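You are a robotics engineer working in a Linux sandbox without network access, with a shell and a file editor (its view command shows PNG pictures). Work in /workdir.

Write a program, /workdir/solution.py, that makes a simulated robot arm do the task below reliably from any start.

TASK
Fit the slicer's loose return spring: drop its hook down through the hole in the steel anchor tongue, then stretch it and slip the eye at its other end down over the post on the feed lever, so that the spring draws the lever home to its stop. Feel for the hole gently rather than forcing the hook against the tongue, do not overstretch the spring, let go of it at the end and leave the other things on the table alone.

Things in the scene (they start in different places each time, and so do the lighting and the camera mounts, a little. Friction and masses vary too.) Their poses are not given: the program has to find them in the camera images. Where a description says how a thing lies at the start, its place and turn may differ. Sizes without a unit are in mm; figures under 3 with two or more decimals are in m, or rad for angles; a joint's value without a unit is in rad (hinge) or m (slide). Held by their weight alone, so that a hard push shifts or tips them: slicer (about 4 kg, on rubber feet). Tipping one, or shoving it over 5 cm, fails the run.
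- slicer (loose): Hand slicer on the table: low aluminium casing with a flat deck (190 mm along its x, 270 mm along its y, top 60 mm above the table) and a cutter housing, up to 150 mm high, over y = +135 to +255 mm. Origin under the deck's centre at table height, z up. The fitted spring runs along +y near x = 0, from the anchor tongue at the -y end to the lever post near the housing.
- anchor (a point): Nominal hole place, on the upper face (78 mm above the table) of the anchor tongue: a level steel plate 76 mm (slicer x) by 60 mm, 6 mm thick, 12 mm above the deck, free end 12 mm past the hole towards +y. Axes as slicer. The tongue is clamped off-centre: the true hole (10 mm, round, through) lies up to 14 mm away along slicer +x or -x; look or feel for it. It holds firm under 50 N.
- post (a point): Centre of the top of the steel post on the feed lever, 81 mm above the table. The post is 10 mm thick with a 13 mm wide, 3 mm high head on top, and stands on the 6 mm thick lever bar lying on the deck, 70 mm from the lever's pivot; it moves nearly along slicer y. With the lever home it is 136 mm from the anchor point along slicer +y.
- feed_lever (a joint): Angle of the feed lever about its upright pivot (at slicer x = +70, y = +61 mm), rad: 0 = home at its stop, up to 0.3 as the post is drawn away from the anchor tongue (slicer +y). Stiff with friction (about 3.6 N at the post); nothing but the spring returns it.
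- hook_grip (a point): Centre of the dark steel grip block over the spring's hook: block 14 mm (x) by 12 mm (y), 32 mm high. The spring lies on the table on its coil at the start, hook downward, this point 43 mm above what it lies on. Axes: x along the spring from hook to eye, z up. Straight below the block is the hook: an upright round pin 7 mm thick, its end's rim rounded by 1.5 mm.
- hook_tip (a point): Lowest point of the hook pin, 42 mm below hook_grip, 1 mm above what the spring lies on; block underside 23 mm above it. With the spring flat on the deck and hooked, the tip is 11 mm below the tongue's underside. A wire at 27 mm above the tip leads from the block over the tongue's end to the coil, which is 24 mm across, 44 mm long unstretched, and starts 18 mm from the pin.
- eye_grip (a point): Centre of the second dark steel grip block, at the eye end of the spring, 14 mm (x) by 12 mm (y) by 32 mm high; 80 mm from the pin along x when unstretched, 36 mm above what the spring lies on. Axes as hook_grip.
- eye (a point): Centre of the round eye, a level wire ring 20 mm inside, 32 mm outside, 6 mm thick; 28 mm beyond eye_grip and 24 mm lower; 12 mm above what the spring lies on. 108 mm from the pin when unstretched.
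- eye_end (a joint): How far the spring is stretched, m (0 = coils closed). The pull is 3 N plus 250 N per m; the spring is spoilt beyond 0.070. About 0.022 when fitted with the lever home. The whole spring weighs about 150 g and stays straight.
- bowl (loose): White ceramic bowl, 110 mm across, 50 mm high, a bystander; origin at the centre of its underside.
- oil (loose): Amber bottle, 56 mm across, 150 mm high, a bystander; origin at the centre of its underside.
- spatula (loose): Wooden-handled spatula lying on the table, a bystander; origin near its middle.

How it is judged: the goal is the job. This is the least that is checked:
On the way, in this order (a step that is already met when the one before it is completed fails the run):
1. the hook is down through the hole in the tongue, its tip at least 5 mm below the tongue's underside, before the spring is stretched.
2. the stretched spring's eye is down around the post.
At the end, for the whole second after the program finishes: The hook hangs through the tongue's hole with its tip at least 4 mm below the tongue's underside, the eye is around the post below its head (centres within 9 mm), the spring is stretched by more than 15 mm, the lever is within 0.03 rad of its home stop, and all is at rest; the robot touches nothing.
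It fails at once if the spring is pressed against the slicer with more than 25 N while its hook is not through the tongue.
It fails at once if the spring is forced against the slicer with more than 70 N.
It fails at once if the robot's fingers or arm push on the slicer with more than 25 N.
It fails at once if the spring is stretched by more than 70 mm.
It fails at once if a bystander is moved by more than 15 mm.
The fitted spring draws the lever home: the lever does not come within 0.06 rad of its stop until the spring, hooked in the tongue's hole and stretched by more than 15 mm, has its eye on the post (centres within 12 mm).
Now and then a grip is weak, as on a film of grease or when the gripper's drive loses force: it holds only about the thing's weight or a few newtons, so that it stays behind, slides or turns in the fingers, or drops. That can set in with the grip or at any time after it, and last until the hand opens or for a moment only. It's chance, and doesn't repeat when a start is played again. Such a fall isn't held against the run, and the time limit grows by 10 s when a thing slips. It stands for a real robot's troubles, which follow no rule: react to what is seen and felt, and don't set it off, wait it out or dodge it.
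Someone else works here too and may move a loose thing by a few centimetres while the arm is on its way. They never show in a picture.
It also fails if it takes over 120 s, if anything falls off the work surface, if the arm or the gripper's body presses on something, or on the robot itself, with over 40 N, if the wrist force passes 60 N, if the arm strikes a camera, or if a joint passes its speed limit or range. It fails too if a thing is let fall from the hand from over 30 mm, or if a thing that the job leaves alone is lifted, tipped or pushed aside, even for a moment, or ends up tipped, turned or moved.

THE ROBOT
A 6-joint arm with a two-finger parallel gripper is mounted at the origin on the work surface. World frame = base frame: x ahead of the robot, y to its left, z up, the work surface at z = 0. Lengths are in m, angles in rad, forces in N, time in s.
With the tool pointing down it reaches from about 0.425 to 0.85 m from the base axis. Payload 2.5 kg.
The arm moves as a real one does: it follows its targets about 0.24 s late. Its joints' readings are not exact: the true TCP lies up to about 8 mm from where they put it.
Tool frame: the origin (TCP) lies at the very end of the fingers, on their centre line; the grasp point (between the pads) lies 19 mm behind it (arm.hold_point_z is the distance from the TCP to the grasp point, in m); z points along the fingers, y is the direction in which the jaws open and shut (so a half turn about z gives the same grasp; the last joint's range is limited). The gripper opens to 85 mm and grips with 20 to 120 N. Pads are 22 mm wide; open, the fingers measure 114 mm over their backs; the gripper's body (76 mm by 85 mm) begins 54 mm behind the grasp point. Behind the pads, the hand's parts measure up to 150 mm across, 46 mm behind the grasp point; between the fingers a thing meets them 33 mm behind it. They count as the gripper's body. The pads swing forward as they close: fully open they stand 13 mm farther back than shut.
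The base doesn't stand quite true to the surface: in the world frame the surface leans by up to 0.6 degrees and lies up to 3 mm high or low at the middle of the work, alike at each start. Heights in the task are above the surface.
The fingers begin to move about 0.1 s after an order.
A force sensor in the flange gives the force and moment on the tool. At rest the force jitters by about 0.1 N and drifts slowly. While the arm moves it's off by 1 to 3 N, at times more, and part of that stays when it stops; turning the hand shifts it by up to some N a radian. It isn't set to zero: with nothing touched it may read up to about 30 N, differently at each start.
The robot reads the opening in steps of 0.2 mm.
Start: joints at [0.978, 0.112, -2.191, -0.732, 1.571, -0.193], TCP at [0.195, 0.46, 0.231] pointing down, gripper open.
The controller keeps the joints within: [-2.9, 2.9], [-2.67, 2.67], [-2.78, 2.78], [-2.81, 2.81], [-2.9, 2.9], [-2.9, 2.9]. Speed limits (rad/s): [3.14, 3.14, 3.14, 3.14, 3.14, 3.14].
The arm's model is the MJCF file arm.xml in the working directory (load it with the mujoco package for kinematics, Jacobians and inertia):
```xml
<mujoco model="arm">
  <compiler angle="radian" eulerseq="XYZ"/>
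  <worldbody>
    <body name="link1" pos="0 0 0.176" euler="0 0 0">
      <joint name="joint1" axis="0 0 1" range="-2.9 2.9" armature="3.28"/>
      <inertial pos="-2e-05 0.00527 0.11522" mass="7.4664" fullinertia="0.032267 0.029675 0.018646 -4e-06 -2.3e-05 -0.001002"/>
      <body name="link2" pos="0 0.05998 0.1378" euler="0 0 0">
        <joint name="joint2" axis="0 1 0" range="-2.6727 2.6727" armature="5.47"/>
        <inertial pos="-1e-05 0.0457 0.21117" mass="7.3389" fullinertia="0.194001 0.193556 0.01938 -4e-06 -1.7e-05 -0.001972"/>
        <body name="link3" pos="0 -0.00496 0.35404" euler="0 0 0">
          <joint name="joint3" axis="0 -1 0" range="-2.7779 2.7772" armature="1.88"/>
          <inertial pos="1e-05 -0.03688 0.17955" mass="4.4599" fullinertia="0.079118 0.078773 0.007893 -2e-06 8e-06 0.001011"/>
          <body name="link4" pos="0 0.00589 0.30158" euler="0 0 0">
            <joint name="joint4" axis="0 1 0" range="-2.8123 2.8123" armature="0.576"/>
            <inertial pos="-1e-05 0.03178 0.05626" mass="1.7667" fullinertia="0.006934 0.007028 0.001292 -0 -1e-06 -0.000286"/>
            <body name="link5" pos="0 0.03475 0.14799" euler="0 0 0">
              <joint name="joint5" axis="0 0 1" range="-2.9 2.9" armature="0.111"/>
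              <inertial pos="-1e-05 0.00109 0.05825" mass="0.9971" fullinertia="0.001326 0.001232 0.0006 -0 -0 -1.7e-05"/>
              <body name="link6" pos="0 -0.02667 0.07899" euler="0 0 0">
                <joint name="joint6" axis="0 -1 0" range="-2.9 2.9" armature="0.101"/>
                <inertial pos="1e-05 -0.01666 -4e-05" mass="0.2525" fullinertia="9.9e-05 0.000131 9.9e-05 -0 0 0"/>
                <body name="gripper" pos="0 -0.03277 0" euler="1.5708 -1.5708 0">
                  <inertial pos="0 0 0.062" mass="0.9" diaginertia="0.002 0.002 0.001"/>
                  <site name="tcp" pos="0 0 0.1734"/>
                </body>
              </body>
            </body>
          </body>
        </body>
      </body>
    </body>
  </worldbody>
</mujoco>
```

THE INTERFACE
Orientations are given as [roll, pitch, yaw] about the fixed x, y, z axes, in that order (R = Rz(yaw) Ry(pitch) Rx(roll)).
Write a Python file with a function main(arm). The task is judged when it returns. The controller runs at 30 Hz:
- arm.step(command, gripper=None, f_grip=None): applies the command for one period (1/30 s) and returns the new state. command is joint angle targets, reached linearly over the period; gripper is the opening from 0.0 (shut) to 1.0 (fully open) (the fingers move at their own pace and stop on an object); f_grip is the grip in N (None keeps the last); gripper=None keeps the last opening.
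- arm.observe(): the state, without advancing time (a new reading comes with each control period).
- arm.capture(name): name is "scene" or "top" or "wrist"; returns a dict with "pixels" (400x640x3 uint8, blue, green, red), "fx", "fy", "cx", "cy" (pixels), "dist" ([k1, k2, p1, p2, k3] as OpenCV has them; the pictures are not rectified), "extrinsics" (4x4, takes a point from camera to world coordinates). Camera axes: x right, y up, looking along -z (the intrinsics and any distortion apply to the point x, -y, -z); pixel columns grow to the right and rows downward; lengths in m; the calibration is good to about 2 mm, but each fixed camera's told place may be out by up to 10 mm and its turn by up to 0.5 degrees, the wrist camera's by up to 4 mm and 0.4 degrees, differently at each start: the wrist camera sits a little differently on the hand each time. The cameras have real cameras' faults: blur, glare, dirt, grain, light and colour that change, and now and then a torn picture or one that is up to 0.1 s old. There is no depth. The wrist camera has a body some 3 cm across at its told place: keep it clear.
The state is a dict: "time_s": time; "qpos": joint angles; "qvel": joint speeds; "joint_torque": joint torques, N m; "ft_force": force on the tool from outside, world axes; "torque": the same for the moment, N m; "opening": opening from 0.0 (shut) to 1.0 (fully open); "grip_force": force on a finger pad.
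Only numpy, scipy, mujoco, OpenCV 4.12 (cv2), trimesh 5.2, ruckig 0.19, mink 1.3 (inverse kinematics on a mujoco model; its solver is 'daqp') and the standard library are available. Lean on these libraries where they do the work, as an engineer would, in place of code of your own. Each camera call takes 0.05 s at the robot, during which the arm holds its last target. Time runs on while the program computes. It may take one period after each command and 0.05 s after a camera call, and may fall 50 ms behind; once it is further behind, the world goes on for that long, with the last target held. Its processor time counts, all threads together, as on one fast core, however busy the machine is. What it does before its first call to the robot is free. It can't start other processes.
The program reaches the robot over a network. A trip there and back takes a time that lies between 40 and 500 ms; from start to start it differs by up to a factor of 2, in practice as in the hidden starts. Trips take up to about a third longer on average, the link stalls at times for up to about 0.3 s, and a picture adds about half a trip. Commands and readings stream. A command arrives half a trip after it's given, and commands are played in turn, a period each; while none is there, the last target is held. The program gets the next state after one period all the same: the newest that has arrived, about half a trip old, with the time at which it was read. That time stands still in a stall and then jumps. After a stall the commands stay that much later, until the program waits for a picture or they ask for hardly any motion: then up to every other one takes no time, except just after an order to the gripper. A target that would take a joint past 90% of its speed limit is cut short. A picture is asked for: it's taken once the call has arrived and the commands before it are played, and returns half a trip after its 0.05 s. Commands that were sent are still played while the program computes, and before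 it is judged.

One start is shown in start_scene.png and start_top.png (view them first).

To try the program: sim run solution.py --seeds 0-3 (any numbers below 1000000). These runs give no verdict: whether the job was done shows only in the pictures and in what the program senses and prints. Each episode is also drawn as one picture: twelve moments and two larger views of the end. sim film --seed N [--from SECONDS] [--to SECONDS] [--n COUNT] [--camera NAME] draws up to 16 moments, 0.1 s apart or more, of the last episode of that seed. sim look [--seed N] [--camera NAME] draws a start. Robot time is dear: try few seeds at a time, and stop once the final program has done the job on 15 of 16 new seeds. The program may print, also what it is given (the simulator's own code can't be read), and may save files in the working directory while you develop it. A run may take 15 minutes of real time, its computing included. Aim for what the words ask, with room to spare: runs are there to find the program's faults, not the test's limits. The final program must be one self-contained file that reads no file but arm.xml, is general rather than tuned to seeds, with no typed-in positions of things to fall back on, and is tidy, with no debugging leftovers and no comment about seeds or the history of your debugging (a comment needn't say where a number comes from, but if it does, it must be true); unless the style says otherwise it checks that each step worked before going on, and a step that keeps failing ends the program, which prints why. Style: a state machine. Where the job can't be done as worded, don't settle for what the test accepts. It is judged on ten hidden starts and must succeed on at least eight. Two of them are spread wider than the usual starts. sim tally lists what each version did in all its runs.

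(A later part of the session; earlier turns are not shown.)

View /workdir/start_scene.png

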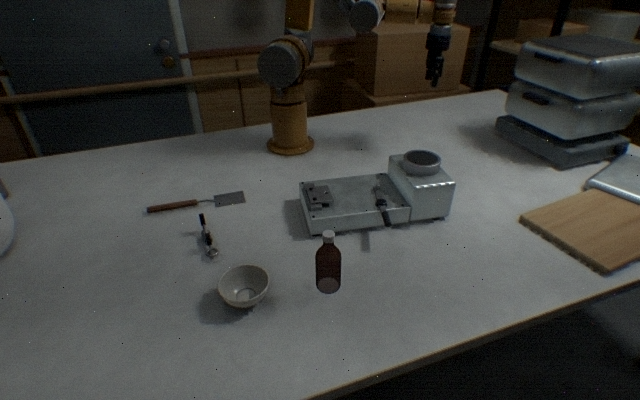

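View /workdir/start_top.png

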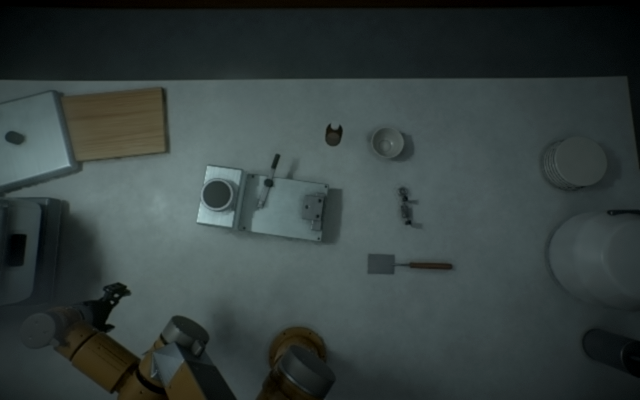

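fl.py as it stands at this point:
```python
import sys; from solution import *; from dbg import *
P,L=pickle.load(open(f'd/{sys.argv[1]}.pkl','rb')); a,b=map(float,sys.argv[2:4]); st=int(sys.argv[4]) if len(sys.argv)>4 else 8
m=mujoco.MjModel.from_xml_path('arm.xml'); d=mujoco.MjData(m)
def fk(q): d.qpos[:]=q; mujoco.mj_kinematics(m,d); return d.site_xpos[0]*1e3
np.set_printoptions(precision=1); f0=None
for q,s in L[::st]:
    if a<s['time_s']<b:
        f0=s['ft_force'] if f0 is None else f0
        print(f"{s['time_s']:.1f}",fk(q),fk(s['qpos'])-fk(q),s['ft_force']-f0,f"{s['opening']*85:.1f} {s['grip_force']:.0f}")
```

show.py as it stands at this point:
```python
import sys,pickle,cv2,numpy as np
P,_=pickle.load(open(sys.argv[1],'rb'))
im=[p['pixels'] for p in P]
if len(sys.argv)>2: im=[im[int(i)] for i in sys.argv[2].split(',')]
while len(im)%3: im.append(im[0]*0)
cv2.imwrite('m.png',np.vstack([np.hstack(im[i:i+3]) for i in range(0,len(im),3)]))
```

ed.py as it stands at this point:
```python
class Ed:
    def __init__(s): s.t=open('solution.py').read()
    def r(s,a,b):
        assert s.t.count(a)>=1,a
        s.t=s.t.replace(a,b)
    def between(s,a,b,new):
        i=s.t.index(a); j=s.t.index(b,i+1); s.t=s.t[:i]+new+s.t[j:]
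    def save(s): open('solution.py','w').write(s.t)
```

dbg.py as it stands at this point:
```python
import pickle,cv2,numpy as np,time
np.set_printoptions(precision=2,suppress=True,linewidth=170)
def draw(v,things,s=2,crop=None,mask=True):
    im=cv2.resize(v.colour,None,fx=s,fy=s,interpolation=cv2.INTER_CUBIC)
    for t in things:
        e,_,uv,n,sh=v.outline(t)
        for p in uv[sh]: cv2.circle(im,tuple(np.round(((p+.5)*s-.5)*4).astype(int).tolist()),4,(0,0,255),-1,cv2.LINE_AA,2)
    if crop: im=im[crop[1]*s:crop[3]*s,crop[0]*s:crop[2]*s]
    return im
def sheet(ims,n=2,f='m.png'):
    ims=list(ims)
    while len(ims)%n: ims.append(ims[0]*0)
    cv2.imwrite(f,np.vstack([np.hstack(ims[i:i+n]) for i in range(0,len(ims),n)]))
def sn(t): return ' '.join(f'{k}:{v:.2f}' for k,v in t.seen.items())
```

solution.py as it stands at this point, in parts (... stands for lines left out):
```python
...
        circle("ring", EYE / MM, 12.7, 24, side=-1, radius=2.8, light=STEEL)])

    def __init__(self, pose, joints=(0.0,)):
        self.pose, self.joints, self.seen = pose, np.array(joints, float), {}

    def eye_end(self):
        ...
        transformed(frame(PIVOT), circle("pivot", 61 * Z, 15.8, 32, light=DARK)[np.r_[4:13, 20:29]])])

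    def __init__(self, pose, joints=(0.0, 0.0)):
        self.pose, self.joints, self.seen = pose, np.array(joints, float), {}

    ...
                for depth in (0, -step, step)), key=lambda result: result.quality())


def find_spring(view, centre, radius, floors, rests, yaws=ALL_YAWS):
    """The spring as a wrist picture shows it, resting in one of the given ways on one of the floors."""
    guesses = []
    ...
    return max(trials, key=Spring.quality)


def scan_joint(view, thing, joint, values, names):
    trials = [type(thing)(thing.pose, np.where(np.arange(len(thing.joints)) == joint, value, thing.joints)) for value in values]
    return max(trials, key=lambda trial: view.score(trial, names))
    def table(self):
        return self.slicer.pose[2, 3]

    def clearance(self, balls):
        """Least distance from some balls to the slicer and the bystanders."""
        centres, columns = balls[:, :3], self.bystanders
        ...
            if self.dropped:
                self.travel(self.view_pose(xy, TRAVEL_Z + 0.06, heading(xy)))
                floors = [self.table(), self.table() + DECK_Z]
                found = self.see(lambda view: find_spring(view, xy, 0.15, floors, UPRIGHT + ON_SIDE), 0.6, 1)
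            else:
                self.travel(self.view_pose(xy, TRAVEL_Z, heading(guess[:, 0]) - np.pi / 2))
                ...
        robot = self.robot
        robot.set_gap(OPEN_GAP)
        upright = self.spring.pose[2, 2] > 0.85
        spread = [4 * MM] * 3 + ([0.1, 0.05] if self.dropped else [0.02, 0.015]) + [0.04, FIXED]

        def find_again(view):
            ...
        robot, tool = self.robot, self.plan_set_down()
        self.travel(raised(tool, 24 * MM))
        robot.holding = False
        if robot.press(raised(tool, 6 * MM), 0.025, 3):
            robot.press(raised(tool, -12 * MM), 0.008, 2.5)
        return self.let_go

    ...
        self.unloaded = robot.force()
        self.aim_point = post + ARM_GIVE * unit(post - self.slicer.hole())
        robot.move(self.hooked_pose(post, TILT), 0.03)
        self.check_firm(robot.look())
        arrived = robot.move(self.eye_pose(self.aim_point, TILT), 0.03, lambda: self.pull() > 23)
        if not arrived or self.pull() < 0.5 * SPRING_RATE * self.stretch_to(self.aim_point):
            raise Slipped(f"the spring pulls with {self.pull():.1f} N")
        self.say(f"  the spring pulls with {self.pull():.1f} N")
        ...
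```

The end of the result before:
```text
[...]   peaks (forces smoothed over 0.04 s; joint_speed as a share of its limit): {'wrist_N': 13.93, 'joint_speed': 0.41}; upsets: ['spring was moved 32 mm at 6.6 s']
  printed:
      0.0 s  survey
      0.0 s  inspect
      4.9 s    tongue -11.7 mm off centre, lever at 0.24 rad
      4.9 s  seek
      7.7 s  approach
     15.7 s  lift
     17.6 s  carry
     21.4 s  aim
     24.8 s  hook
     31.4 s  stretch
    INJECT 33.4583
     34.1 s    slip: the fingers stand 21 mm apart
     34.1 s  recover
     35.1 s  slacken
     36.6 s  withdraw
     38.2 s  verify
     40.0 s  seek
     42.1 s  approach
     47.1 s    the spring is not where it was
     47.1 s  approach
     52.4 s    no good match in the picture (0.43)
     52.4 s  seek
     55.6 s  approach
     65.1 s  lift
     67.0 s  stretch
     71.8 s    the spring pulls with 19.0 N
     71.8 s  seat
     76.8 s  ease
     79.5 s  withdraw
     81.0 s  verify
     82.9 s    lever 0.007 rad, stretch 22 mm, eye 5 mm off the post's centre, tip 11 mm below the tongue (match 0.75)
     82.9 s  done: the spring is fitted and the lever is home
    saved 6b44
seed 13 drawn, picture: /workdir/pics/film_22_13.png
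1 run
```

```bash
cd /workdir; python fl.py ac31 21 29 6; python show.py d/6b44.pkl 12,13,14,15,16,17,18,19,20
```

View /workdir/m.png

```text
21.2 [ 450.4 -212.5  191.7] [-22.2   1.1  18.1] [0. 0. 0.] 11.7 79
21.4 [ 450.4 -212.5  139. ] [-7.6  0.9 70.2] [-1.5 -0.  -1.1] 11.7 79
21.6 [ 450.4 -212.5   83.4] [ -2.1   0.6 122.3] [-2.1  0.4 -0.8] 11.7 79
21.8 [ 450.4 -212.5   60.9] [  1.5  -1.1 117.9] [-2.3 -0.2 -0.8] 11.7 79
22.0 [ 450.4 -212.5   60.1] [ 2.4 -1.8 67.2] [-2.   0.7 -0.6] 11.7 79
22.2 [ 450.4 -212.5   60.1] [ 1.3 -1.  23.8] [-1.7  0.1 -1. ] 11.7 79
22.4 [ 450.4 -212.5   60.1] [ 0.7 -0.5  5.4] [-1.3  0.  -1.8] 11.7 79
22.6 [ 450.4 -212.5   60.1] [ 0.6 -0.4  1.6] [-1.2  0.2 -1. ] 11.7 79
22.8 [ 450.4 -212.5   60.1] [ 0.3 -0.2  0.6] [-1.1  0.1 -0.7] 11.7 79
23.0 [ 450.4 -212.5   59.5] [ 0.2 -0.1  0.9] [-1.  -0.  -0.7] 11.7 79
23.2 [ 450.4 -212.5   55.2] [ 0.1 -0.   5. ] [-1.3 -0.1 -0.8] 11.7 79
23.4 [ 450.4 -212.5   50.2] [ 0.1 -0.   9.9] [-1.  -0.2 -1. ] 11.7 79
23.6 [ 450.4 -212.5   45.2] [-0.1  0.1 12.8] [-1.3  0.3 -1.2] 11.7 79
23.7 [ 450.4 -212.5   42.2] [-0.6  0.4 12.3] [-1.1  0.6 -1.2] 11.7 79
23.9 [ 450.4 -212.5   42.1] [-0.2  0.2  7.9] [-1.4  0.5 -0.9] 11.7 79
24.2 [ 450.4 -212.5   42.1] [-0.1  0.1  2.5] [-1.2  0.3 -1.1] 11.7 79
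24.4 [ 450.4 -212.5   42.1] [0.  0.  0.6] [-1.4  0.3 -0.8] 11.7 79
24.6 [ 450.4 -212.5   42.1] [ 0.1 -0.   0.2] [-1.5  0.2 -0.9] 11.7 79
24.8 [ 450.4 -212.5   41. ] [ 0.  -0.   1.2] [-1.7  0.1 -0.8] 11.7 79
25.0 [ 450.4 -212.5   39.4] [0.  0.  2.8] [-1.4  0.1 -0.9] 11.7 79
25.2 [ 450.4 -212.5   37.8] [0.  0.  3.9] [-1.4 -0.2 -1. ] 11.7 79
25.4 [ 450.4 -212.5   36.2] [ 0.  -0.   4.3] [-1.7 -0.4 -1. ] 11.7 79
25.6 [ 450.4 -212.5   34.6] [0.  0.  4.5] [-1.3  0.1 -0.6] 11.7 79
25.8 [ 450.4 -212.5   33. ] [0.  0.  4.5] [-1.3  0.3 -0.5] 11.7 79
26.0 [ 450.4 -212.5   31.4] [0.  0.  4.5] [-1.5  0.  -0.6] 11.7 79
26.2 [ 450.4 -212.5   29.8] [ 0.  -0.   4.6] [-1.5  0.2 -0.4] 11.7 79
26.4 [ 450.4 -212.5   28.5] [ 0.6 -0.4  5. ] [-2.5  0.3  4.6] 11.7 80
26.6 [ 450.7 -212.6   31.1] [ 1.2 -0.7  1.8] [-3.7  1.5 11.9] 11.7 81
26.8 [ 450.9 -212.7   34.5] [ 1.9 -1.3 -2. ] [-4.9  2.  18.7] 11.7 82
27.0 [ 450.9 -212.7   34.5] [ 2.2 -1.5 -2.1] [-4.9  1.8 19.6] 11.7 82
27.2 [ 450.9 -212.7   34.5] [ 1.9 -1.  -1.1] [-0.7  1.1  4.9] 11.7 80
27.4 [ 450.9 -212.7   34.5] [ 0.  -0.1 -1. ] [-1.2 -0.   0.5] 28.7 0
27.6 [ 450.9 -212.7   36.8] [ 0.  -0.1 -2.6] [-1.2 -0.  -0.1] 34.0 0
27.7 [ 451.1 -212.7   53.3] [ -0.2  -0.1 -18.9] [-1.4 -0.2  0.2] 34.0 0
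28.0 [ 451.4 -212.7   73.5] [ -0.5  -0.  -38.8] [-1.5 -0.   0. ] 34.0 0
28.2 [ 451.4 -212.7   79.5] [ -0.8   0.1 -37.8] [-1.9  0.1 -0.1] 34.0 0
28.4 [ 451.4 -212.7   79.5] [ -0.   -0.3 -20.9] [-1.9  0.1 -0.2] 34.0 0
28.6 [ 451.4 -212.7   79.1] [ 0.4 -0.4 -5.5] [-1.5  0.2  0.4] 34.0 0
28.8 [ 451.4 -212.8   78.4] [-0.   0.1 -0.5] [-1.6  0.   0.4] 34.0 0
29.0 [ 451.3 -212.8   77.7] [-0.1  0.2  1. ] [-0.9  0.3  0.4] 34.0 0
```

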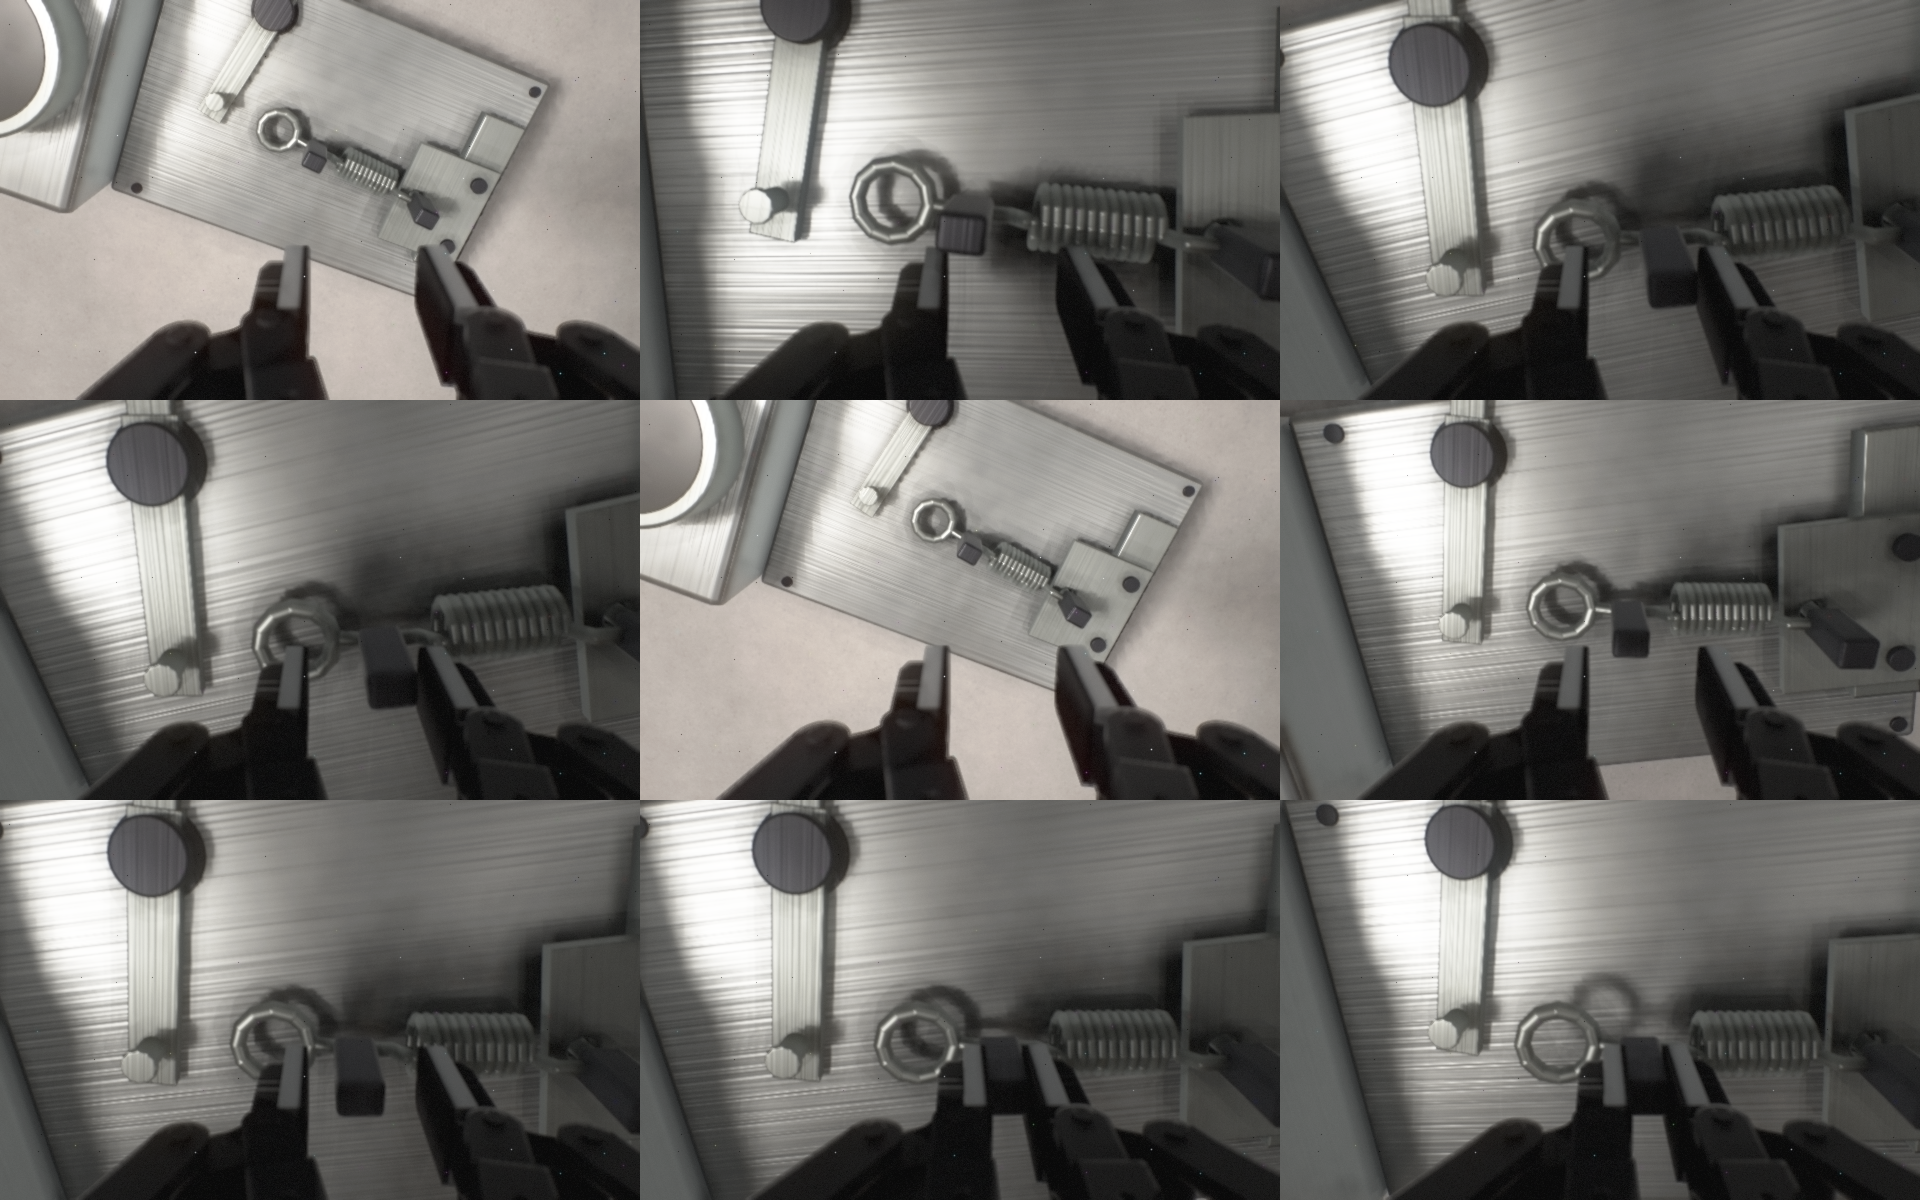

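```bash
cd /workdir; python - <<'E'
from ed import *
e=Ed()
e.between('def find_spring','def scan_joint','''def find_spring(view, centre, radius, floors, rests, floor_at=None):
    """The spring as a wrist picture shows it, resting in one of the given ways on one of the floors.

    floor_at(point), if given, tells which floor there is under a point."""
    guesses = []
    for floor in floors:
        for rest in rests:
            edges = transformed(rest, SPRING_OUTLINE)
            edges = edges[(np.abs(edges["along"][:, 2]) < 0.5) & (edges["face_a"][:, 2] + edges["face_b"][:, 2] > -0.5)]
            for score, pose in search(view, edges, apply(rest, SPRING_DARK), floor, centre, radius, 1.6 * MM, ALL_YAWS, 2):
                if floor_at is None or floor_at(pose[:3, 3]) == floor:
                    guesses.append((score, pose @ rest))
    guesses.sort(key=lambda guess: -guess[0])
    spread = [3 * MM] * 3 + ([0.03, 0.02] if len(rests) == 1 else [0.08, 0.04]) + [0.06, FIXED]
    trials = []
    for _, pose in guesses[:2 * len(rests)]:
        trials.append(fit_at_any_depth(view, Spring(pose), spread, MIDDLE))
        if trials[-1].quality() > 0.75:
            break
    return max(trials, key=Spring.quality, default=Spring(np.eye(4)))


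''')
e.r('np.array(joints, float), {}','np.array(joints, float), Counter()')
e.r('''    def clearance(self, balls):''','''    def floor_at(self, point):
        """Height of what a spring with its middle over a point lies on."""
        x, y, _ = apply(np.linalg.inv(self.slicer.pose), point)
        return self.table() + DECK_Z * (abs(x) < 100 * MM and abs(y) < 140 * MM)

    def clearance(self, balls):''')
e.r('floors, UPRIGHT + ON_SIDE), 0.6, 1)','floors, UPRIGHT + ON_SIDE, self.floor_at), 0.6, 1)')
e.r('([0.1, 0.05] if self.dropped','([0.08, 0.03] if self.dropped')
e.r('''        if robot.press(raised(tool, 6 * MM), 0.025, 3):
            robot.press(raised(tool, -12 * MM), 0.008, 2.5)''','''        if robot.press(raised(tool, 6 * MM), 0.025, 3):
            robot.press(raised(tool, -12 * MM), 0.005, 2)''')
e.r('''        self.check_firm(robot.look())
''','''        self.check_firm(robot.look())
        self.unloaded = robot.force(2)
''')
e.r('self.pull() > 23','self.pull() > 25')
e.save()
E
cat > t7.py <<'E'
from solution import *; from dbg import *
m=mujoco.MjModel.from_xml_path('arm.xml'); d=mujoco.MjData(m)
def fk(q): d.qpos[:]=q; mujoco.mj_kinematics(m,d); T=np.eye(4);T[:3,:3]=d.site_xmat[0].reshape(3,3);T[:3,3]=d.site_xpos[0];return T
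for k in ('6b44','9f9a','ac31','9056'):
    P,L=pickle.load(open(f'd/{k}.pkl','rb')); mount=np.linalg.inv(fk(P[0]['s']['qpos']))@View(P[0]).camera
    def V(i):
        v=View(P[i]); v.tool=v.camera@np.linalg.inv(mount); v.blockers=finger_boxes(v.tool,P[i]['s']['opening']); return v
    j=Job.__new__(Job); j.slicer=find_slicer(V(2),slicer_guess(View(P[1]))[1]); print(k,j.table())
    for i in range(2,len(P)):
        v=V(i)
        if abs(v.tool[2,3]-.27)<.012:
            xy=apply(v.tool,-.014*X)[:2]; t=time.time(); s=find_spring(v,xy,.15,[j.table(),j.table()+DECK_Z],UPRIGHT+ON_SIDE,j.floor_at)
            print(i,round(time.time()-t,1),round(s.quality(),2),apply(s.pose,MIDDLE)*1e3,np.degrees(Rotation.from_matrix(s.pose[:3,:3]).as_euler('xyz')))
E
python t7.py; sed -n '1,/^# -* the job/p' solution.py
```

```text
6b44 0.007326387267576265
2 1.7 0.39 [599.69 184.86  89.29] [ 90.97   3.1  -97.17]
12 1.9 0.6 [490.11 110.13  73.32] [-7.1   1.45 77.65]
16 1.9 0.71 [492.66 111.69  78.77] [-5.47 -0.16 74.72]
9f9a 0.0064164374987659995
2 1.9 0.32 [577.29 309.04  88.28] [-91.69  -1.76 103.79]
13 1.9 0.73 [510.12 169.46  74.51] [  0.58  -0.59 -79.96]
ac31 0.005870472380821621
2 1.9 0.33 [ 462.71 -127.7    17.83] [-3.86 -0.06 33.63]
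11 1.9 0.72 [576.64   4.32  76.6 ] [-0.3   1.18 71.64]
9056 0.006471464814228511
2 2.0 0.46 [ 528.8  -101.28   19.75] [  94.9    -0.19 -170.65]
11 1.6 0.75 [ 579.29 -180.73   12.17] [ -1.29   2.95 -27.38]
"""Fit the slicer's return spring.

The hand takes the spring by its eye block with the jaws along the spring: the pull then bears on the
face of a pad, and the wrist camera sees the spring from the side. Spring and slicer are measured by
fitting edge models to wrist pictures, so the camera's mounting error drops out of their difference.
The state machine is the class Job at the end of the file.
"""
from collections import Counter, deque

import cv2
import mink
import mujoco
import numpy as np
import ruckig
from scipy import fft, ndimage
from scipy.spatial.transform import Rotation

MM = 1e-3
X, Y, Z = np.eye(3)


# ---------------------------------------------------------------- geometry

def frame(position=(0, 0, 0), rotvec=(0, 0, 0)):
    T = np.eye(4)
    T[:3, :3] = Rotation.from_rotvec(rotvec).as_matrix()
    T[:3, 3] = position
    return T


def turn_about(point, rotvec):
    return frame(point, rotvec) @ frame(-np.asarray(point))


def apply(T, points):
    return points @ T[:3, :3].T + T[:3, 3]


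def unit(v):
    return v / (np.linalg.norm(v, axis=-1, keepdims=True) + 1e-12)


def heading(v):
    return np.arctan2(v[1], v[0])


def wrap(a):
    return (a + np.pi) % (2 * np.pi) - np.pi


def angle(T):
    return Rotation.from_matrix(T[:3, :3]).magnitude()


def mm(*values):
    return np.array(values, float) * MM


# ---------------------------------------------------------------- edge models
# A model is a table of edge samples. Each is a point on a line swept by a ball; it shows as an
# outline where the line of sight grazes it between the two face normals. Arguments are in mm.

EDGE = np.dtype([("at", float, 3), ("along", float, 3), ("face_a", float, 3), ("face_b", float, 3),
                 ("radius", float), ("light", float), ("name", "U12")])
DARK, STEEL, ANY = 0.0, 0.6, 1.0  # "light": how much an edge counts that is lighter inside than outside


def samples(name, at, along, face_a, face_b, radius=0.0, light=ANY):
    e = np.zeros(len(at), EDGE)
    e["at"], e["along"], e["face_a"], e["face_b"] = at * MM, along, face_a, face_b
    e["radius"], e["light"], e["name"] = radius * MM, light, name
    return e


def line(name, start, end, step, face_a, face_b=None, **style):
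    start, end = np.array(start, float), np.array(end, float)
    n = max(2, round(np.linalg.norm(end - start) / step))
    at = start + np.outer((np.arange(n) + 0.5) / n, end - start)
    return samples(name, at, unit(end - start), face_a, face_a if face_b is None else face_b, **style)


def rod(name, start, end, step, **style):
    return np.concatenate([line(name, start, end, step, side, **style) for side in (Y, -Y)])


def circle(name, centre, size, n, side=1, face_b=None, **style):
    a = np.arange(n) * 2 * np.pi / n
    out = np.c_[np.cos(a), np.sin(a), 0 * a]
    return samples(name, centre + size * out, np.cross(Z, out), side * out,
                   side * out if face_b is None else face_b, **style)


def stud(name, centre, size, height, n):
    return np.concatenate([circle(name, centre + height * Z, size, n, face_b=Z, light=DARK),
                           circle(name, centre, size, n, face_b=-Z, light=DARK)])


def rectangle(name, x0, x1, y0, y1, z, step):
    return np.concatenate([line(name, (x0, y0, z), (x1, y0, z), step, -Y), line(name, (x0, y1, z), (x1, y1, z), step, Y),
                           line(name, (x0, y0, z), (x0, y1, z), step, -X), line(name, (x1, y0, z), (x1, y1, z), step, X)])


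def grip_block(name, centre):
    bevel = 1.2
    half = np.array([6.8, 5.8, 15.8]) - bevel
    edges = []
    for along, a, b in ((X, Y, Z), (Y, Z, X), (Z, X, Y)):
        for face_a, face_b in ((a, b), (a, -b), (-a, b), (-a, -b)):
            middle = centre + half * (face_a + face_b)
            edges.append(line(name, middle - half * along, middle + half * along, 2, face_a, face_b,
                              radius=bevel, light=DARK))
    return np.concatenate(edges)


def transformed(T, edges):
    e = edges.copy()
    e["at"] = apply(T, e["at"])
    for field in ("along", "face_a", "face_b"):
        e[field] = e[field] @ T[:3, :3].T
    return e


# Spring frame: origin under the pin on the surface the spring lies on, x towards the eye, z up.
HOOK_TIP, HOOK_BLOCK, EYE_BLOCK, EYE = mm(0, 0, 1), mm(0, 0, 40), mm(80, 0, 33), mm(108, 0, 12)
BLOCK_HALF = mm(7, 6, 16)
MIDDLE = mm(60, 0, 12)
# Slicer frame, as in the task.
DECK_Z = 60 * MM
ANCHOR, PIVOT, POST_HOME = mm(0, -75, 78), mm(70, 61, 0), mm(0, 61, 81)


class Spring:
    """Pose of the hook end, and joints = [stretch]."""
    HOOK_END = np.concatenate([
        grip_block("hook block", HOOK_BLOCK / MM),
        rod("pin", (0, 0, 3), (0, 0, 23), 2, radius=3.4, light=STEEL)])
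    COIL = rod("coil", (20, 0, 12), (60, 0, 12), 3, radius=11.4, light=STEEL)
    EYE_END = np.concatenate([
        grip_block("eye block", EYE_BLOCK / MM),
        circle("ring", EYE / MM, 12.7, 36, radius=2.8, light=STEEL),
        circle("ring", EYE / MM, 12.7, 24, side=-1, radius=2.8, light=STEEL)])

    def __init__(self, pose, joints=(0.0,)):
        self.pose, self.joints, self.seen = pose, np.array(joints, float), Counter()

    def eye_end(self):
        return self.pose @ frame(self.joints[0] * X)

    def edges(self):
        coil = self.COIL.copy()
        coil["at"][:, 0] += self.joints[0] * (coil["at"][:, 0] - 18 * MM) / (44 * MM)
        return np.concatenate([transformed(self.pose, self.HOOK_END), transformed(self.pose, coil),
                               transformed(self.eye_end(), self.EYE_END)])

    def quality(self):
        return np.mean([self.seen[name] for name in ("hook block", "eye block", "ring", "turns")])

    def in_hand_quality(self):
        """The two best of the features that the fingers leave in sight."""
        return np.mean(sorted(self.seen[name] for name in ("hook block", "block ends", "ring"))[1:])

    def cover(self):
        """Boxes round the whole spring, for masking it."""
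        half = self.joints[0] / 2 * X
        return [(self.eye_end() @ frame(EYE), mm(17, 17, 4)), (self.pose @ frame(mm(0, 0, 28)), mm(6, 6, 28)),
                (self.pose @ frame(mm(50, 0, 14) + half), mm(42, 12, 12) + half)]

    def solids(self):
        """Boxes inside the spring's thick parts, which hide its other edges."""
        coil = mm(40, 0, 12) + self.joints[0] / 2 * X
        return [(self.pose @ frame(HOOK_BLOCK), BLOCK_HALF - 1.5 * MM),
                (self.eye_end() @ frame(EYE_BLOCK), BLOCK_HALF - 1.5 * MM),
                (self.pose @ frame(coil), mm(22, 8, 8) + self.joints[0] / 2 * X)]


class Slicer:
    """Pose, and joints = [tongue offset, lever angle]."""
    BODY = np.concatenate([
        *[stud("deck screw", np.array([x, y, 60]), 3.9, 1, 16) for x in (-85, 85) for y in (-125, 115)],
        circle("pivot", np.array([70, 61, 71]), 13.3, 24, face_b=Z, light=DARK)])
    TONGUE = np.concatenate([
        rectangle("tongue", -38, 38, -123, -63, 78, 4),
        circle("hole", ANCHOR / MM, 5.6, 24),
        *[stud("screw", np.array([x, -112, 78]), 5.4, 4, 24) for x in (-25, 25)]])
    LEVER = np.concatenate([
        line("bar", (-12, 51.7, 66), (52, 51.7, 66), 3, -Y), line("bar", (-12, 70.3, 66), (52, 70.3, 66), 3, Y),
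        rod("handle", (124, 61, 63), (168, 61, 63), 4, radius=8.4, light=DARK),
        circle("post", POST_HOME / MM, 6.2, 24),
        transformed(frame(PIVOT), circle("pivot", 61 * Z, 15.8, 32, light=DARK)[np.r_[4:13, 20:29]])])

    def __init__(self, pose, joints=(0.0, 0.0)):
        self.pose, self.joints, self.seen = pose, np.array(joints, float), Counter()

    def tongue(self):
        return self.pose @ frame(self.joints[0] * X)

    def lever(self):
        return self.pose @ turn_about(PIVOT, -self.joints[1] * Z)

    def hole(self):
        return apply(self.tongue(), ANCHOR)

    def post(self):
        return apply(self.lever(), POST_HOME)

    def edges(self):
        return np.concatenate([transformed(self.pose, self.BODY), transformed(self.tongue(), self.TONGUE),
                               transformed(self.lever(), self.LEVER)])

    def quality(self):
        return np.mean([self.seen[name] for name in ("deck screw", "pivot", "tongue", "screw", "hole")])

    def lever_quality(self):
        return np.mean([self.seen[name] for name in ("bar", "post")])

    def solids(self):
        return []


# ---------------------------------------------------------------- pictures

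class View:
    """One picture with its camera, and the boxes that block its sight."""

    def __init__(self, shot, blockers=()):
        self.colour = np.asarray(shot["pixels"])
        self.K = np.array([[shot["fx"], 0, shot["cx"]], [0, shot["fy"], shot["cy"]], [0, 0, 1.0]])
        self.dist = np.array(shot["dist"], float)
        self.camera = np.array(shot["extrinsics"]) @ np.diag([1, -1, -1, 1.0])
        self.blockers = list(blockers)
        self.usable = np.zeros(self.colour.shape[:2], bool)
        self.usable[4:-4, 4:-4] = True
        grey = cv2.medianBlur(cv2.cvtColor(self.colour, cv2.COLOR_BGR2GRAY), 3).astype(np.float32)
        grey = cv2.GaussianBlur(grey, (0, 0), 0.7) + 0.25 * np.percentile(grey, 70) + 1
        self.light = np.log(grey)
        self.slope = np.dstack([cv2.Sobel(grey, -1, 1, 0), cv2.Sobel(grey, -1, 0, 1)]) / (
            8 * cv2.GaussianBlur(grey, (0, 0), 8)[..., None])

    def project(self, points):
        p = apply(np.linalg.inv(self.camera), points)
        xy = p[..., :2] / np.maximum(p[..., 2:], 1e-3)
        x, y = xy[..., 0], xy[..., 1]
        r2 = np.minimum(x * x + y * y, 2.0)
        k1, k2, p1, p2, k3 = self.dist
        gain = 1 + r2 * (k1 + r2 * (k2 + r2 * k3))
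        bent = np.stack([x * gain + 2 * p1 * x * y + p2 * (r2 + 2 * x * x),
                         y * gain + 2 * p2 * x * y + p1 * (r2 + 2 * y * y)], -1)
        return bent * np.diag(self.K)[:2] + self.K[:2, 2]

    def shows(self, points, solids=()):
        """Which points are in the usable part of the picture with no box in front of them."""
        pixel = np.clip(self.project(points), 0, np.array(self.usable.shape[::-1]) - 1).astype(int)
        ok = self.usable[pixel[..., 1], pixel[..., 0]]
        for pose, half in [*self.blockers, *solids]:
            inverse = np.linalg.inv(pose)
            eye = apply(inverse, self.camera[:3, 3])
            ray = apply(inverse, points) - eye + 1e-12
            a, b = (-half - eye) / ray, (half - eye) / ray
            enter, leave = np.minimum(a, b).max(-1), np.maximum(a, b).min(-1)
            ok &= (enter > leave) | (enter > 1)
        return ok

    def outline(self, thing):
        """The thing's edge samples, their offsets to the outline, their image normals, and which show."""
        e = thing.edges()
        out = unit(np.cross(e["along"], self.camera[:3, 3] - e["at"]))
        out[np.sum(out * (e["face_a"] + e["face_b"]), 1) < 0] *= -1
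        grazed = np.minimum(np.sum(out * e["face_a"], 1), np.sum(out * e["face_b"], 1)) > -0.02
        offset = out * e["radius"][:, None]
        points = e["at"] + offset
        uv = self.project(points)
        normal = unit(self.project(points + MM * e["along"]) - uv)[:, ::-1] * (1, -1)
        normal[np.sum(normal * (self.project(points + MM * out) - uv), 1) < 0] *= -1
        return e, offset, uv, normal, grazed & self.shows(points, thing.solids())

    def edge_strength(self, uv, normal, light, shifts):
        """Strength, 0 to 1, of an edge across each normal, at each shift along it (pixels)."""
        at = (uv[:, None] + shifts[None, :, None] * normal[:, None]).astype(np.float32)
        slope = cv2.remap(self.slope, at, None, cv2.INTER_CUBIC)
        across = np.sum(slope * normal[:, None], -1)
        size = np.linalg.norm(slope, axis=-1) + 1e-6
        strength = np.abs(across) * (across / size) ** 2
        return strength / (strength + 0.025) * np.where(across > 0, 1, light[:, None])

    def stripes(self, start, end):
        """How strongly, 0 to 1, the picture is striped across the line between two points."""
        points = np.linspace(start, end, 60)
        uv, shown = self.project(points), self.shows(points)
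        along = np.tile(unit(uv[-1] - uv[0]), (len(uv), 1))
        strength = self.edge_strength(uv, along, np.ones(len(uv)), np.zeros(1))
        return min(1.0, 2 * strength[shown].sum() / max(15, shown.sum()))

    def score(self, thing, names):
        e, _, uv, normal, shown = self.outline(thing)
        use = shown & np.isin(e["name"], names)
        if not use.any():
            return 0.0
        strength = self.edge_strength(uv[use], normal[use], e["light"][use], np.array([-1.0, 0.0, 1.0]))
        return strength.mean(1).sum() / (use.sum() + 5)

    def from_above(self, image, centre, cells, cell, z):
        """The image as a map of the level plane at height z: rows run along y, columns along x."""
        ticks = (np.arange(2 * cells + 1) - cells) * cell
        gx, gy = np.meshgrid(centre[0] + ticks, centre[1] + ticks)
        points = np.dstack([gx, gy, np.full_like(gx, z)])
        level = cv2.remap(image, self.project(points).astype(np.float32), None, cv2.INTER_LINEAR,
                          borderMode=cv2.BORDER_REPLICATE)
        return level, self.shows(points[::3, ::3]).repeat(3, 0).repeat(3, 1)[:len(ticks), :len(ticks)]


# How far, in pixels, the successive rounds of a fit look for edges.
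WIDE, NARROW = (13, 9, 6, 4, 3, 2, 2), (6, 4, 3, 2, 2)
FIXED = 1e-6  # the spread of what a fit must leave alone


def fit(view, thing, spread, centre, reaches=WIDE[1:]):
    """Move a thing's model onto the picture's edges.

    spread: how far it may be off, along and about its own axes at the point centre, and in its joints."""
    spread = np.array(spread, float)

    def moved(p):
        p = p * spread
        return type(thing)(thing.pose @ frame(p[:3]) @ turn_about(centre, p[3:6]), thing.joints + p[6:])

    p = np.zeros(len(spread))
    for reach in reaches:
        e, offset, uv, normal, shown = view.outline(moved(p))
        if shown.sum() < 20:
            break
        offset, uv, normal = offset[shown], uv[shown], normal[shown]
        shifts = np.arange(-reach - 0.25, reach + 0.3, 0.25)
        strength = view.edge_strength(uv, normal, e["light"][shown], shifts)
        inner = strength[:, 1:-1]
        peaks = inner * ((inner >= strength[:, :-2]) & (inner >= strength[:, 2:]))
        best = np.argmax(peaks * np.exp(-0.5 * (shifts[1:-1] / reach) ** 2), 1)
< truncated lines 350-420 >
... 8):col + 9] = -1
    return found


def finger_boxes(tool, opening):
    """Boxes round the fingers and their linkage, which hide part of the wrist picture."""
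    gap, back = 42.5 * opening, 13 * opening ** 3
    boxes = []
    for side in (-1, 1):
        boxes.append((tool @ frame(mm(0, side * (gap + 6), -20 - back)), mm(12, 9, 20)))
        boxes.append((tool @ frame(mm(0, side * (gap + 12), -60 - back)), mm(17, 15, 22)))
        boxes.append((tool @ frame(mm(0, side * (gap / 2 + 30), -75 - back)), mm(19, 30, 20)))
    return boxes


# ---------------------------------------------------------------- finding things

SLICER_OUTLINE = np.concatenate([
    rectangle("deck", -93, 93, -134, 135, 60, 6), rectangle("housing", -90, 90, 137, 252, 133, 8),
    circle("cup", np.array([0, 195, 150]), 40, 40), circle("pivot", np.array([70, 61, 66]), 15, 12),
    rectangle("tongue", -38, 38, -123, -63, 78, 10)])
SPRING_OUTLINE = np.concatenate([
    Spring.HOOK_END, Spring.COIL, Spring.EYE_END,
    *[line("turn", (x, -6, 22), (x, 6, 22), 6, X) for x in range(22, 60, 4)]])
SPRING_DARK = np.array([block + z * MM * Z for block in (HOOK_BLOCK, EYE_BLOCK) for z in np.arange(-12, 14, 0.75)])
# The ways the spring can rest, as poses that put its middle over the origin: upright, or on either side.
UPRIGHT = [frame(-MIDDLE * X)]
ON_SIDE = [frame(13 * MM * Z, roll * X) @ frame(-MIDDLE) for roll in (1.62, -1.62)]
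ALL_YAWS = np.radians(np.arange(0, 360, 5))
REACH = (0.425, 0.85)
WORK_MIDDLE, WORK_RADIUS = np.array([0.5, 0.0]), 0.6  # the square in front of the robot that is searched
WRIST_SPREAD = [5 * MM] * 3 + [0.01, 0.01, 0.03]


def slicer_boxes(pose):
    return [(pose @ frame(mm(0, 0, 41)), mm(95, 135, 41)), (pose @ frame(mm(0, 195, 75)), mm(95, 60, 75)),
            (pose @ frame(mm(135, 50, 63)), mm(42, 28, 10))]


def slicer_guess(view):
    """Score and pose of the best match for the slicer in the top picture."""
    dark = np.tile(PIVOT + 70 * MM * Z, (5, 1))
    return search(view, SLICER_OUTLINE, dark, 0, WORK_MIDDLE, WORK_RADIUS, 5 * MM, ALL_YAWS)[0]


def coloured(view):
    """Pixels that are amber or brown beside the grey of the table: bottle, wood and the arm."""
    bgr = np.log(cv2.GaussianBlur(view.colour.astype(np.float32), (0, 0), 1.2) + 8)
    redness = bgr[..., 2] - (bgr[..., 0] + bgr[..., 1]) / 2
    return redness > np.median(redness[view.light > np.median(view.light)]) + 0.13


def spring_guesses(view, rests):
    """Poses of the spring at the places in the top picture that look most like it, best first."""
    dark = np.vstack([SPRING_DARK[::3], np.linspace(mm(10, 0, 20), mm(120, 0, 12), 24)])
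    from_top = np.concatenate([Spring.COIL, circle("ring", EYE / MM, 16, 36),
                               rectangle("block", -7, 7, -6, 6, 50, 3), rectangle("block", 73, 87, -6, 6, 44, 3)])
    from_side = np.concatenate([line("block", (x, 0, z), (x, 0, z + 32), 2, X) for x, z in ((-7, 24), (7, 24), (73, 17), (87, 17))]
                               + [line("coil", (18, 0, z), (62, 0, z), 3, Z) for z in (0, 24)])
    found = [(score, pose @ rest) for rest in rests for score, pose in
             search(view, transformed(rest, from_top if rest[2, 2] > 0.5 else from_side), apply(rest, dark), 0,
                    WORK_MIDDLE, WORK_RADIUS, 3.5 * MM, ALL_YAWS[::2], 20)]
    guesses = []
    for _, pose in sorted(found, key=lambda guess: -guess[0]):
        middle = apply(pose, MIDDLE)
        apart = all(np.linalg.norm(middle - apply(other, MIDDLE)) > 0.08 for other in guesses)
        if apart and REACH[0] - 0.05 < np.linalg.norm(middle[:2]) < REACH[1] + 0.03:
            guesses.append(pose)
    return guesses[:3]


def find_bystanders(view, colour_mask):
    """Upright columns (x, y, radius, height) over the bowl and over whatever is coloured."""
    cell, cells = 0.012, int(WORK_RADIUS / 0.012)
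    level, _ = view.from_above(colour_mask.astype(np.float32), WORK_MIDDLE, cells, cell, 0.06)
    xy = WORK_MIDDLE + (np.argwhere(level > 0.5)[:, ::-1] - cells) * cell
    (_, bowl), = search(view, circle("rim", 50 * Z, 54, 60), np.zeros((0, 3)), 0, WORK_MIDDLE, WORK_RADIUS, 4 * MM, np.zeros(1))
    return np.vstack([np.c_[xy, np.tile([0.015, 0.15], (len(xy), 1))], [*bowl[:2, 3], 0.06, 0.05]])


def fit_at_any_depth(view, thing, spread, centre, step=7 * MM, reaches=WIDE):
    """The best of fits started nearer to and farther from the camera."""
    ray = unit(apply(thing.pose, centre) - view.camera[:3, 3])
    return max((fit(view, type(thing)(frame(depth * ray) @ thing.pose, thing.joints), spread, centre, reaches)
                for depth in (0, -step, step)), key=lambda result: result.quality())


def find_spring(view, centre, radius, floors, rests, floor_at=None):
    """The spring as a wrist picture shows it, resting in one of the given ways on one of the floors.

    floor_at(point), if given, tells which floor there is under a point."""
    guesses = []
    for floor in floors:
        for rest in rests:
            edges = transformed(rest, SPRING_OUTLINE)
            edges = edges[(np.abs(edges["along"][:, 2]) < 0.5) & (edges["face_a"][:, 2] + edges["face_b"][:, 2] > -0.5)]
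            for score, pose in search(view, edges, apply(rest, SPRING_DARK), floor, centre, radius, 1.6 * MM, ALL_YAWS, 2):
                if floor_at is None or floor_at(pose[:3, 3]) == floor:
                    guesses.append((score, pose @ rest))
    guesses.sort(key=lambda guess: -guess[0])
    spread = [3 * MM] * 3 + ([0.03, 0.02] if len(rests) == 1 else [0.08, 0.04]) + [0.06, FIXED]
    trials = []
    for _, pose in guesses[:2 * len(rests)]:
        trials.append(fit_at_any_depth(view, Spring(pose), spread, MIDDLE))
        if trials[-1].quality() > 0.75:
            break
    return max(trials, key=Spring.quality, default=Spring(np.eye(4)))


def scan_joint(view, thing, joint, values, names):
    trials = [type(thing)(thing.pose, np.where(np.arange(len(thing.joints)) == joint, value, thing.joints)) for value in values]
    return max(trials, key=lambda trial: view.score(trial, names))


def scan_lever(view, slicer):
    return scan_joint(view, slicer, 1, np.arange(-0.02, 0.33, 0.01), ["bar", "handle", "post"])


def find_slicer(view, rough):
    """The slicer as a wrist picture shows it, within some centimetres of a rough pose."""
    marks = np.concatenate([Slicer.BODY[Slicer.BODY["face_b"][:, 2] > 0.5], rectangle("deck", -93, 93, -134, 135, 60, 8),
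                            line("tongue", (-24, -63, 78), (24, -63, 78), 4, Y)])
    dark = np.array([mm(70 + dx, 61 + dy, 70) for dx in range(-8, 9, 4) for dy in range(-8, 9, 4)])
    yaws = heading(rough[:, 0]) + np.radians(np.arange(-24, 24.1, 1.5))
    trials = []
    for _, pose in search(view, marks, dark, rough[2, 3], rough[:2, 3], 0.07, 2 * MM, yaws, 3):
        slicer = Slicer(pose, (0, 0.2))
        slicer = scan_joint(view, slicer, 0, np.arange(-16, 16.1) * MM, ["tongue", "screw", "hole"])
        slicer = fit_at_any_depth(view, scan_lever(view, slicer), WRIST_SPREAD + [5 * MM, 0.05], DECK_Z * Z)
        slicer = scan_joint(view, slicer, 0, np.arange(-16, 16.1) * MM, ["tongue", "screw", "hole"])
        trials.append(fit(view, scan_lever(view, slicer), WRIST_SPREAD + [2 * MM, 0.02], DECK_Z * Z, NARROW))
        if trials[-1].quality() > 0.75:
            break
    return max(trials, key=Slicer.quality)


# ---------------------------------------------------------------- the robot

PERIOD = 1 / 30
STROKE = 85 * MM
OPEN_GAP = 34 * MM
GRIP_FORCE = 80


class Abort(Exception):
    """The job can't go on."""


class Slipped(Exception):
    """The spring has left its place between the fingers."""


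def pointing_down(position, yaw):
    return frame(position, yaw * Z) @ frame(rotvec=np.pi * X)


def raised(pose, height):
    return frame(height * Z) @ pose


def at_height(pose, z):
    return raised(pose, z - pose[2, 3])


class Robot:
    """Tool moves, force readings and pictures."""

    def __init__(self, arm):
        self.arm = arm
        model = mujoco.MjModel.from_xml_path("arm.xml")
        model.jnt_range[:] *= 0.99
        self.joint_limit = model.jnt_range[:, 1]
        self.kinematics = mink.Configuration(model)
        self.task = mink.FrameTask("tcp", "site", position_cost=1.0, orientation_cost=0.3, lm_damping=0.3)
        self.limits = [mink.ConfigurationLimit(model)]
        self.state = arm.observe()
        self.q = np.array(self.state["qpos"])
        self.forces = deque([self.state["ft_force"]], maxlen=6)
        self.stale = 0  # periods without a new reading
        self.waited = 0.0  # time since the target last changed
        self.holding = False
        self.home = self.forward(self.q)
        self.mount = np.linalg.inv(self.forward(self.q)) @ View(arm.capture("wrist")).camera

    @property
    def pose(self):
        return self.forward(self.q)

    @property
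    def gap(self):
        return self.state["opening"] * STROKE

    def force(self, readings=6):
        return np.mean(list(self.forces)[-readings:], axis=0)

    def forward(self, q):
        self.kinematics.update(q)
        return self.kinematics.get_transform_frame_to_world("tcp", "site").as_matrix()

    def solve(self, pose, seed):
        self.kinematics.update(np.clip(seed, -self.joint_limit, self.joint_limit))
        self.task.set_target(mink.SE3.from_matrix(pose))
        for _ in range(30):
            if np.abs(self.task.compute_error(self.kinematics)).max() < 2e-5:
                return self.kinematics.q.copy()
            velocity = mink.solve_ik(self.kinematics, [self.task], 1.0, "daqp", damping=1e-8, limits=self.limits)
            self.kinematics.integrate_inplace(velocity, 1.0)
        return None

    def joints_for(self, pose):
        """Joints with the elbow up that reach a pose, or None."""
        azimuth = heading(pose[:3, 3] - 0.2 * pose[:3, 2]) - 0.12
        turn = wrap(azimuth + np.pi / 2 - heading(pose[:3, 1]) + np.pi)
        for last in (turn, -turn)[:1 + (abs(turn) > 2)]:
            q = self.solve(pose, np.array([azimuth, 0.4, -1.9, -0.8, np.pi / 2, last]))
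            if q is not None:
                return q
        return None

    def step(self, q, opening=None, grip=None):
        before, moved = self.state["time_s"], np.abs(q - self.q).max() > 1e-7
        self.q, self.state = q, self.arm.step(q, opening, grip)
        self.waited = 0.0 if moved else self.waited + self.state["time_s"] - before
        self.stale = self.stale + 1 if self.state["time_s"] == before else 0
        if not self.stale:
            self.forces.append(self.state["ft_force"])

    def hold(self, seconds):
        for _ in range(round(seconds / PERIOD)):
            self.step(self.q)

    def at_rest(self):
        """Whether the readings show the arm standing on its target, or held off it for some time."""
        arrived = self.waited > 0.3 and np.abs(self.state["qpos"] - self.q).max() < 1e-3
        return self.waited > 1.6 or np.abs(self.state["qvel"]).max() < 0.008 and (arrived or self.waited > 0.9)

    def settle(self):
        while not self.at_rest():
            self.step(self.q)

    def has_block(self):
        return 8 * MM < self.gap < 18 * MM

    def grip_is_weak(self):
        return self.state["grip_force"] < GRIP_FORCE / 2

    def check_grip(self):
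        if self.holding and not self.has_block():
            raise Slipped(f"the fingers stand {self.gap / MM:.0f} mm apart")

    def follow(self, path, length, speed, stop=None):
        """Follow path(0..1), a joint path of some length, at up to speed. False if stop() cut it short."""
        probes = np.array([path(u) for u in np.linspace(0, 1, 7)])
        sweep = 6 * (np.abs(np.diff(probes, axis=0)) / [1.2, 1.2, 1.2, 1.5, 1.5, 2.2]).max()
        rate = 1 / max(length / speed, sweep, 0.1)
        request, profile = ruckig.InputParameter(1), ruckig.Trajectory(1)
        request.target_position = [1.0]
        ramp = 0.15 + min(0.35, 2 * length * rate + sweep * rate)
        request.max_velocity, request.max_acceleration, request.max_jerk = [rate], [1.5 * rate / ramp], [5 * rate / ramp ** 2]
        ruckig.Ruckig(1).calculate(request, profile)
        for t in np.arange(PERIOD, profile.duration + PERIOD, PERIOD):
            self.step(path(profile.at_time(min(t, profile.duration))[0][0]))
            while stop and self.stale > 3:
                self.step(self.q)
            self.check_grip()
            if stop and stop():
                return False
        while stop and not self.at_rest():
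            self.step(self.q)
            self.check_grip()
            if stop():
                return False
        return True

    def line_to(self, goal):
        """Joint path that takes the tool point along a straight line. The hand turns the way its joints allow."""
        q0, q1, start = self.q, self.joints_for(goal), self.pose[:3, 3]
        if q1 is None:
            raise Abort(f"the arm can't reach {goal[:3, 3].round(3)} with the hand turned as needed")

        def path(u):
            seed = q0 + u * (q1 - q0)
            pose = self.forward(seed)
            pose[:3, 3] = start + u * (goal[:3, 3] - start)
            q = self.solve(pose, seed)
            return seed if q is None else q

        return path

    def move(self, goal, speed=0.35, stop=None):
        return self.follow(self.line_to(goal), np.linalg.norm((goal - self.pose)[:3, 3]), speed, stop)

    def press(self, goal, speed, limit):
        """Move until the goal is reached (True), or back off to where more than limit N pushed the tool up (False)."""
        self.settle()
        rest = self.force()[2]
        if self.move(goal, speed, lambda: self.force(2)[2] - rest > limit):
            return True
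        self.move(raised(self.forward(self.state["qpos"]), MM), 0.05)
        return False

    def set_gap(self, gap):
        self.holding = False
        self.step(self.q, gap / STROKE, GRIP_FORCE)

    def release(self):
        self.set_gap(OPEN_GAP)
        for _ in range(60):
            self.step(self.q)
            if abs(self.gap - OPEN_GAP) < 2 * MM:
                break

    def grip(self):
        self.set_gap(0)
        for _ in range(50):
            self.step(self.q)
            if self.state["grip_force"] > 0.8 * GRIP_FORCE or self.gap < 3 * MM:
                break
        self.hold(0.2)
        self.holding = True
        self.check_grip()

    def look(self, pause=0.55):
        """A wrist picture, pause s after the last move. Its `tool` is the tool's pose when it was taken."""
        self.hold(pause - self.waited)
        view = View(self.arm.capture("wrist"))
        view.tool = view.camera @ np.linalg.inv(self.mount)
        self.step(self.q)
        view.blockers = finger_boxes(view.tool, self.state["opening"])
        self.check_grip()
        return view


# ---------------------------------------------------------------- the job
```

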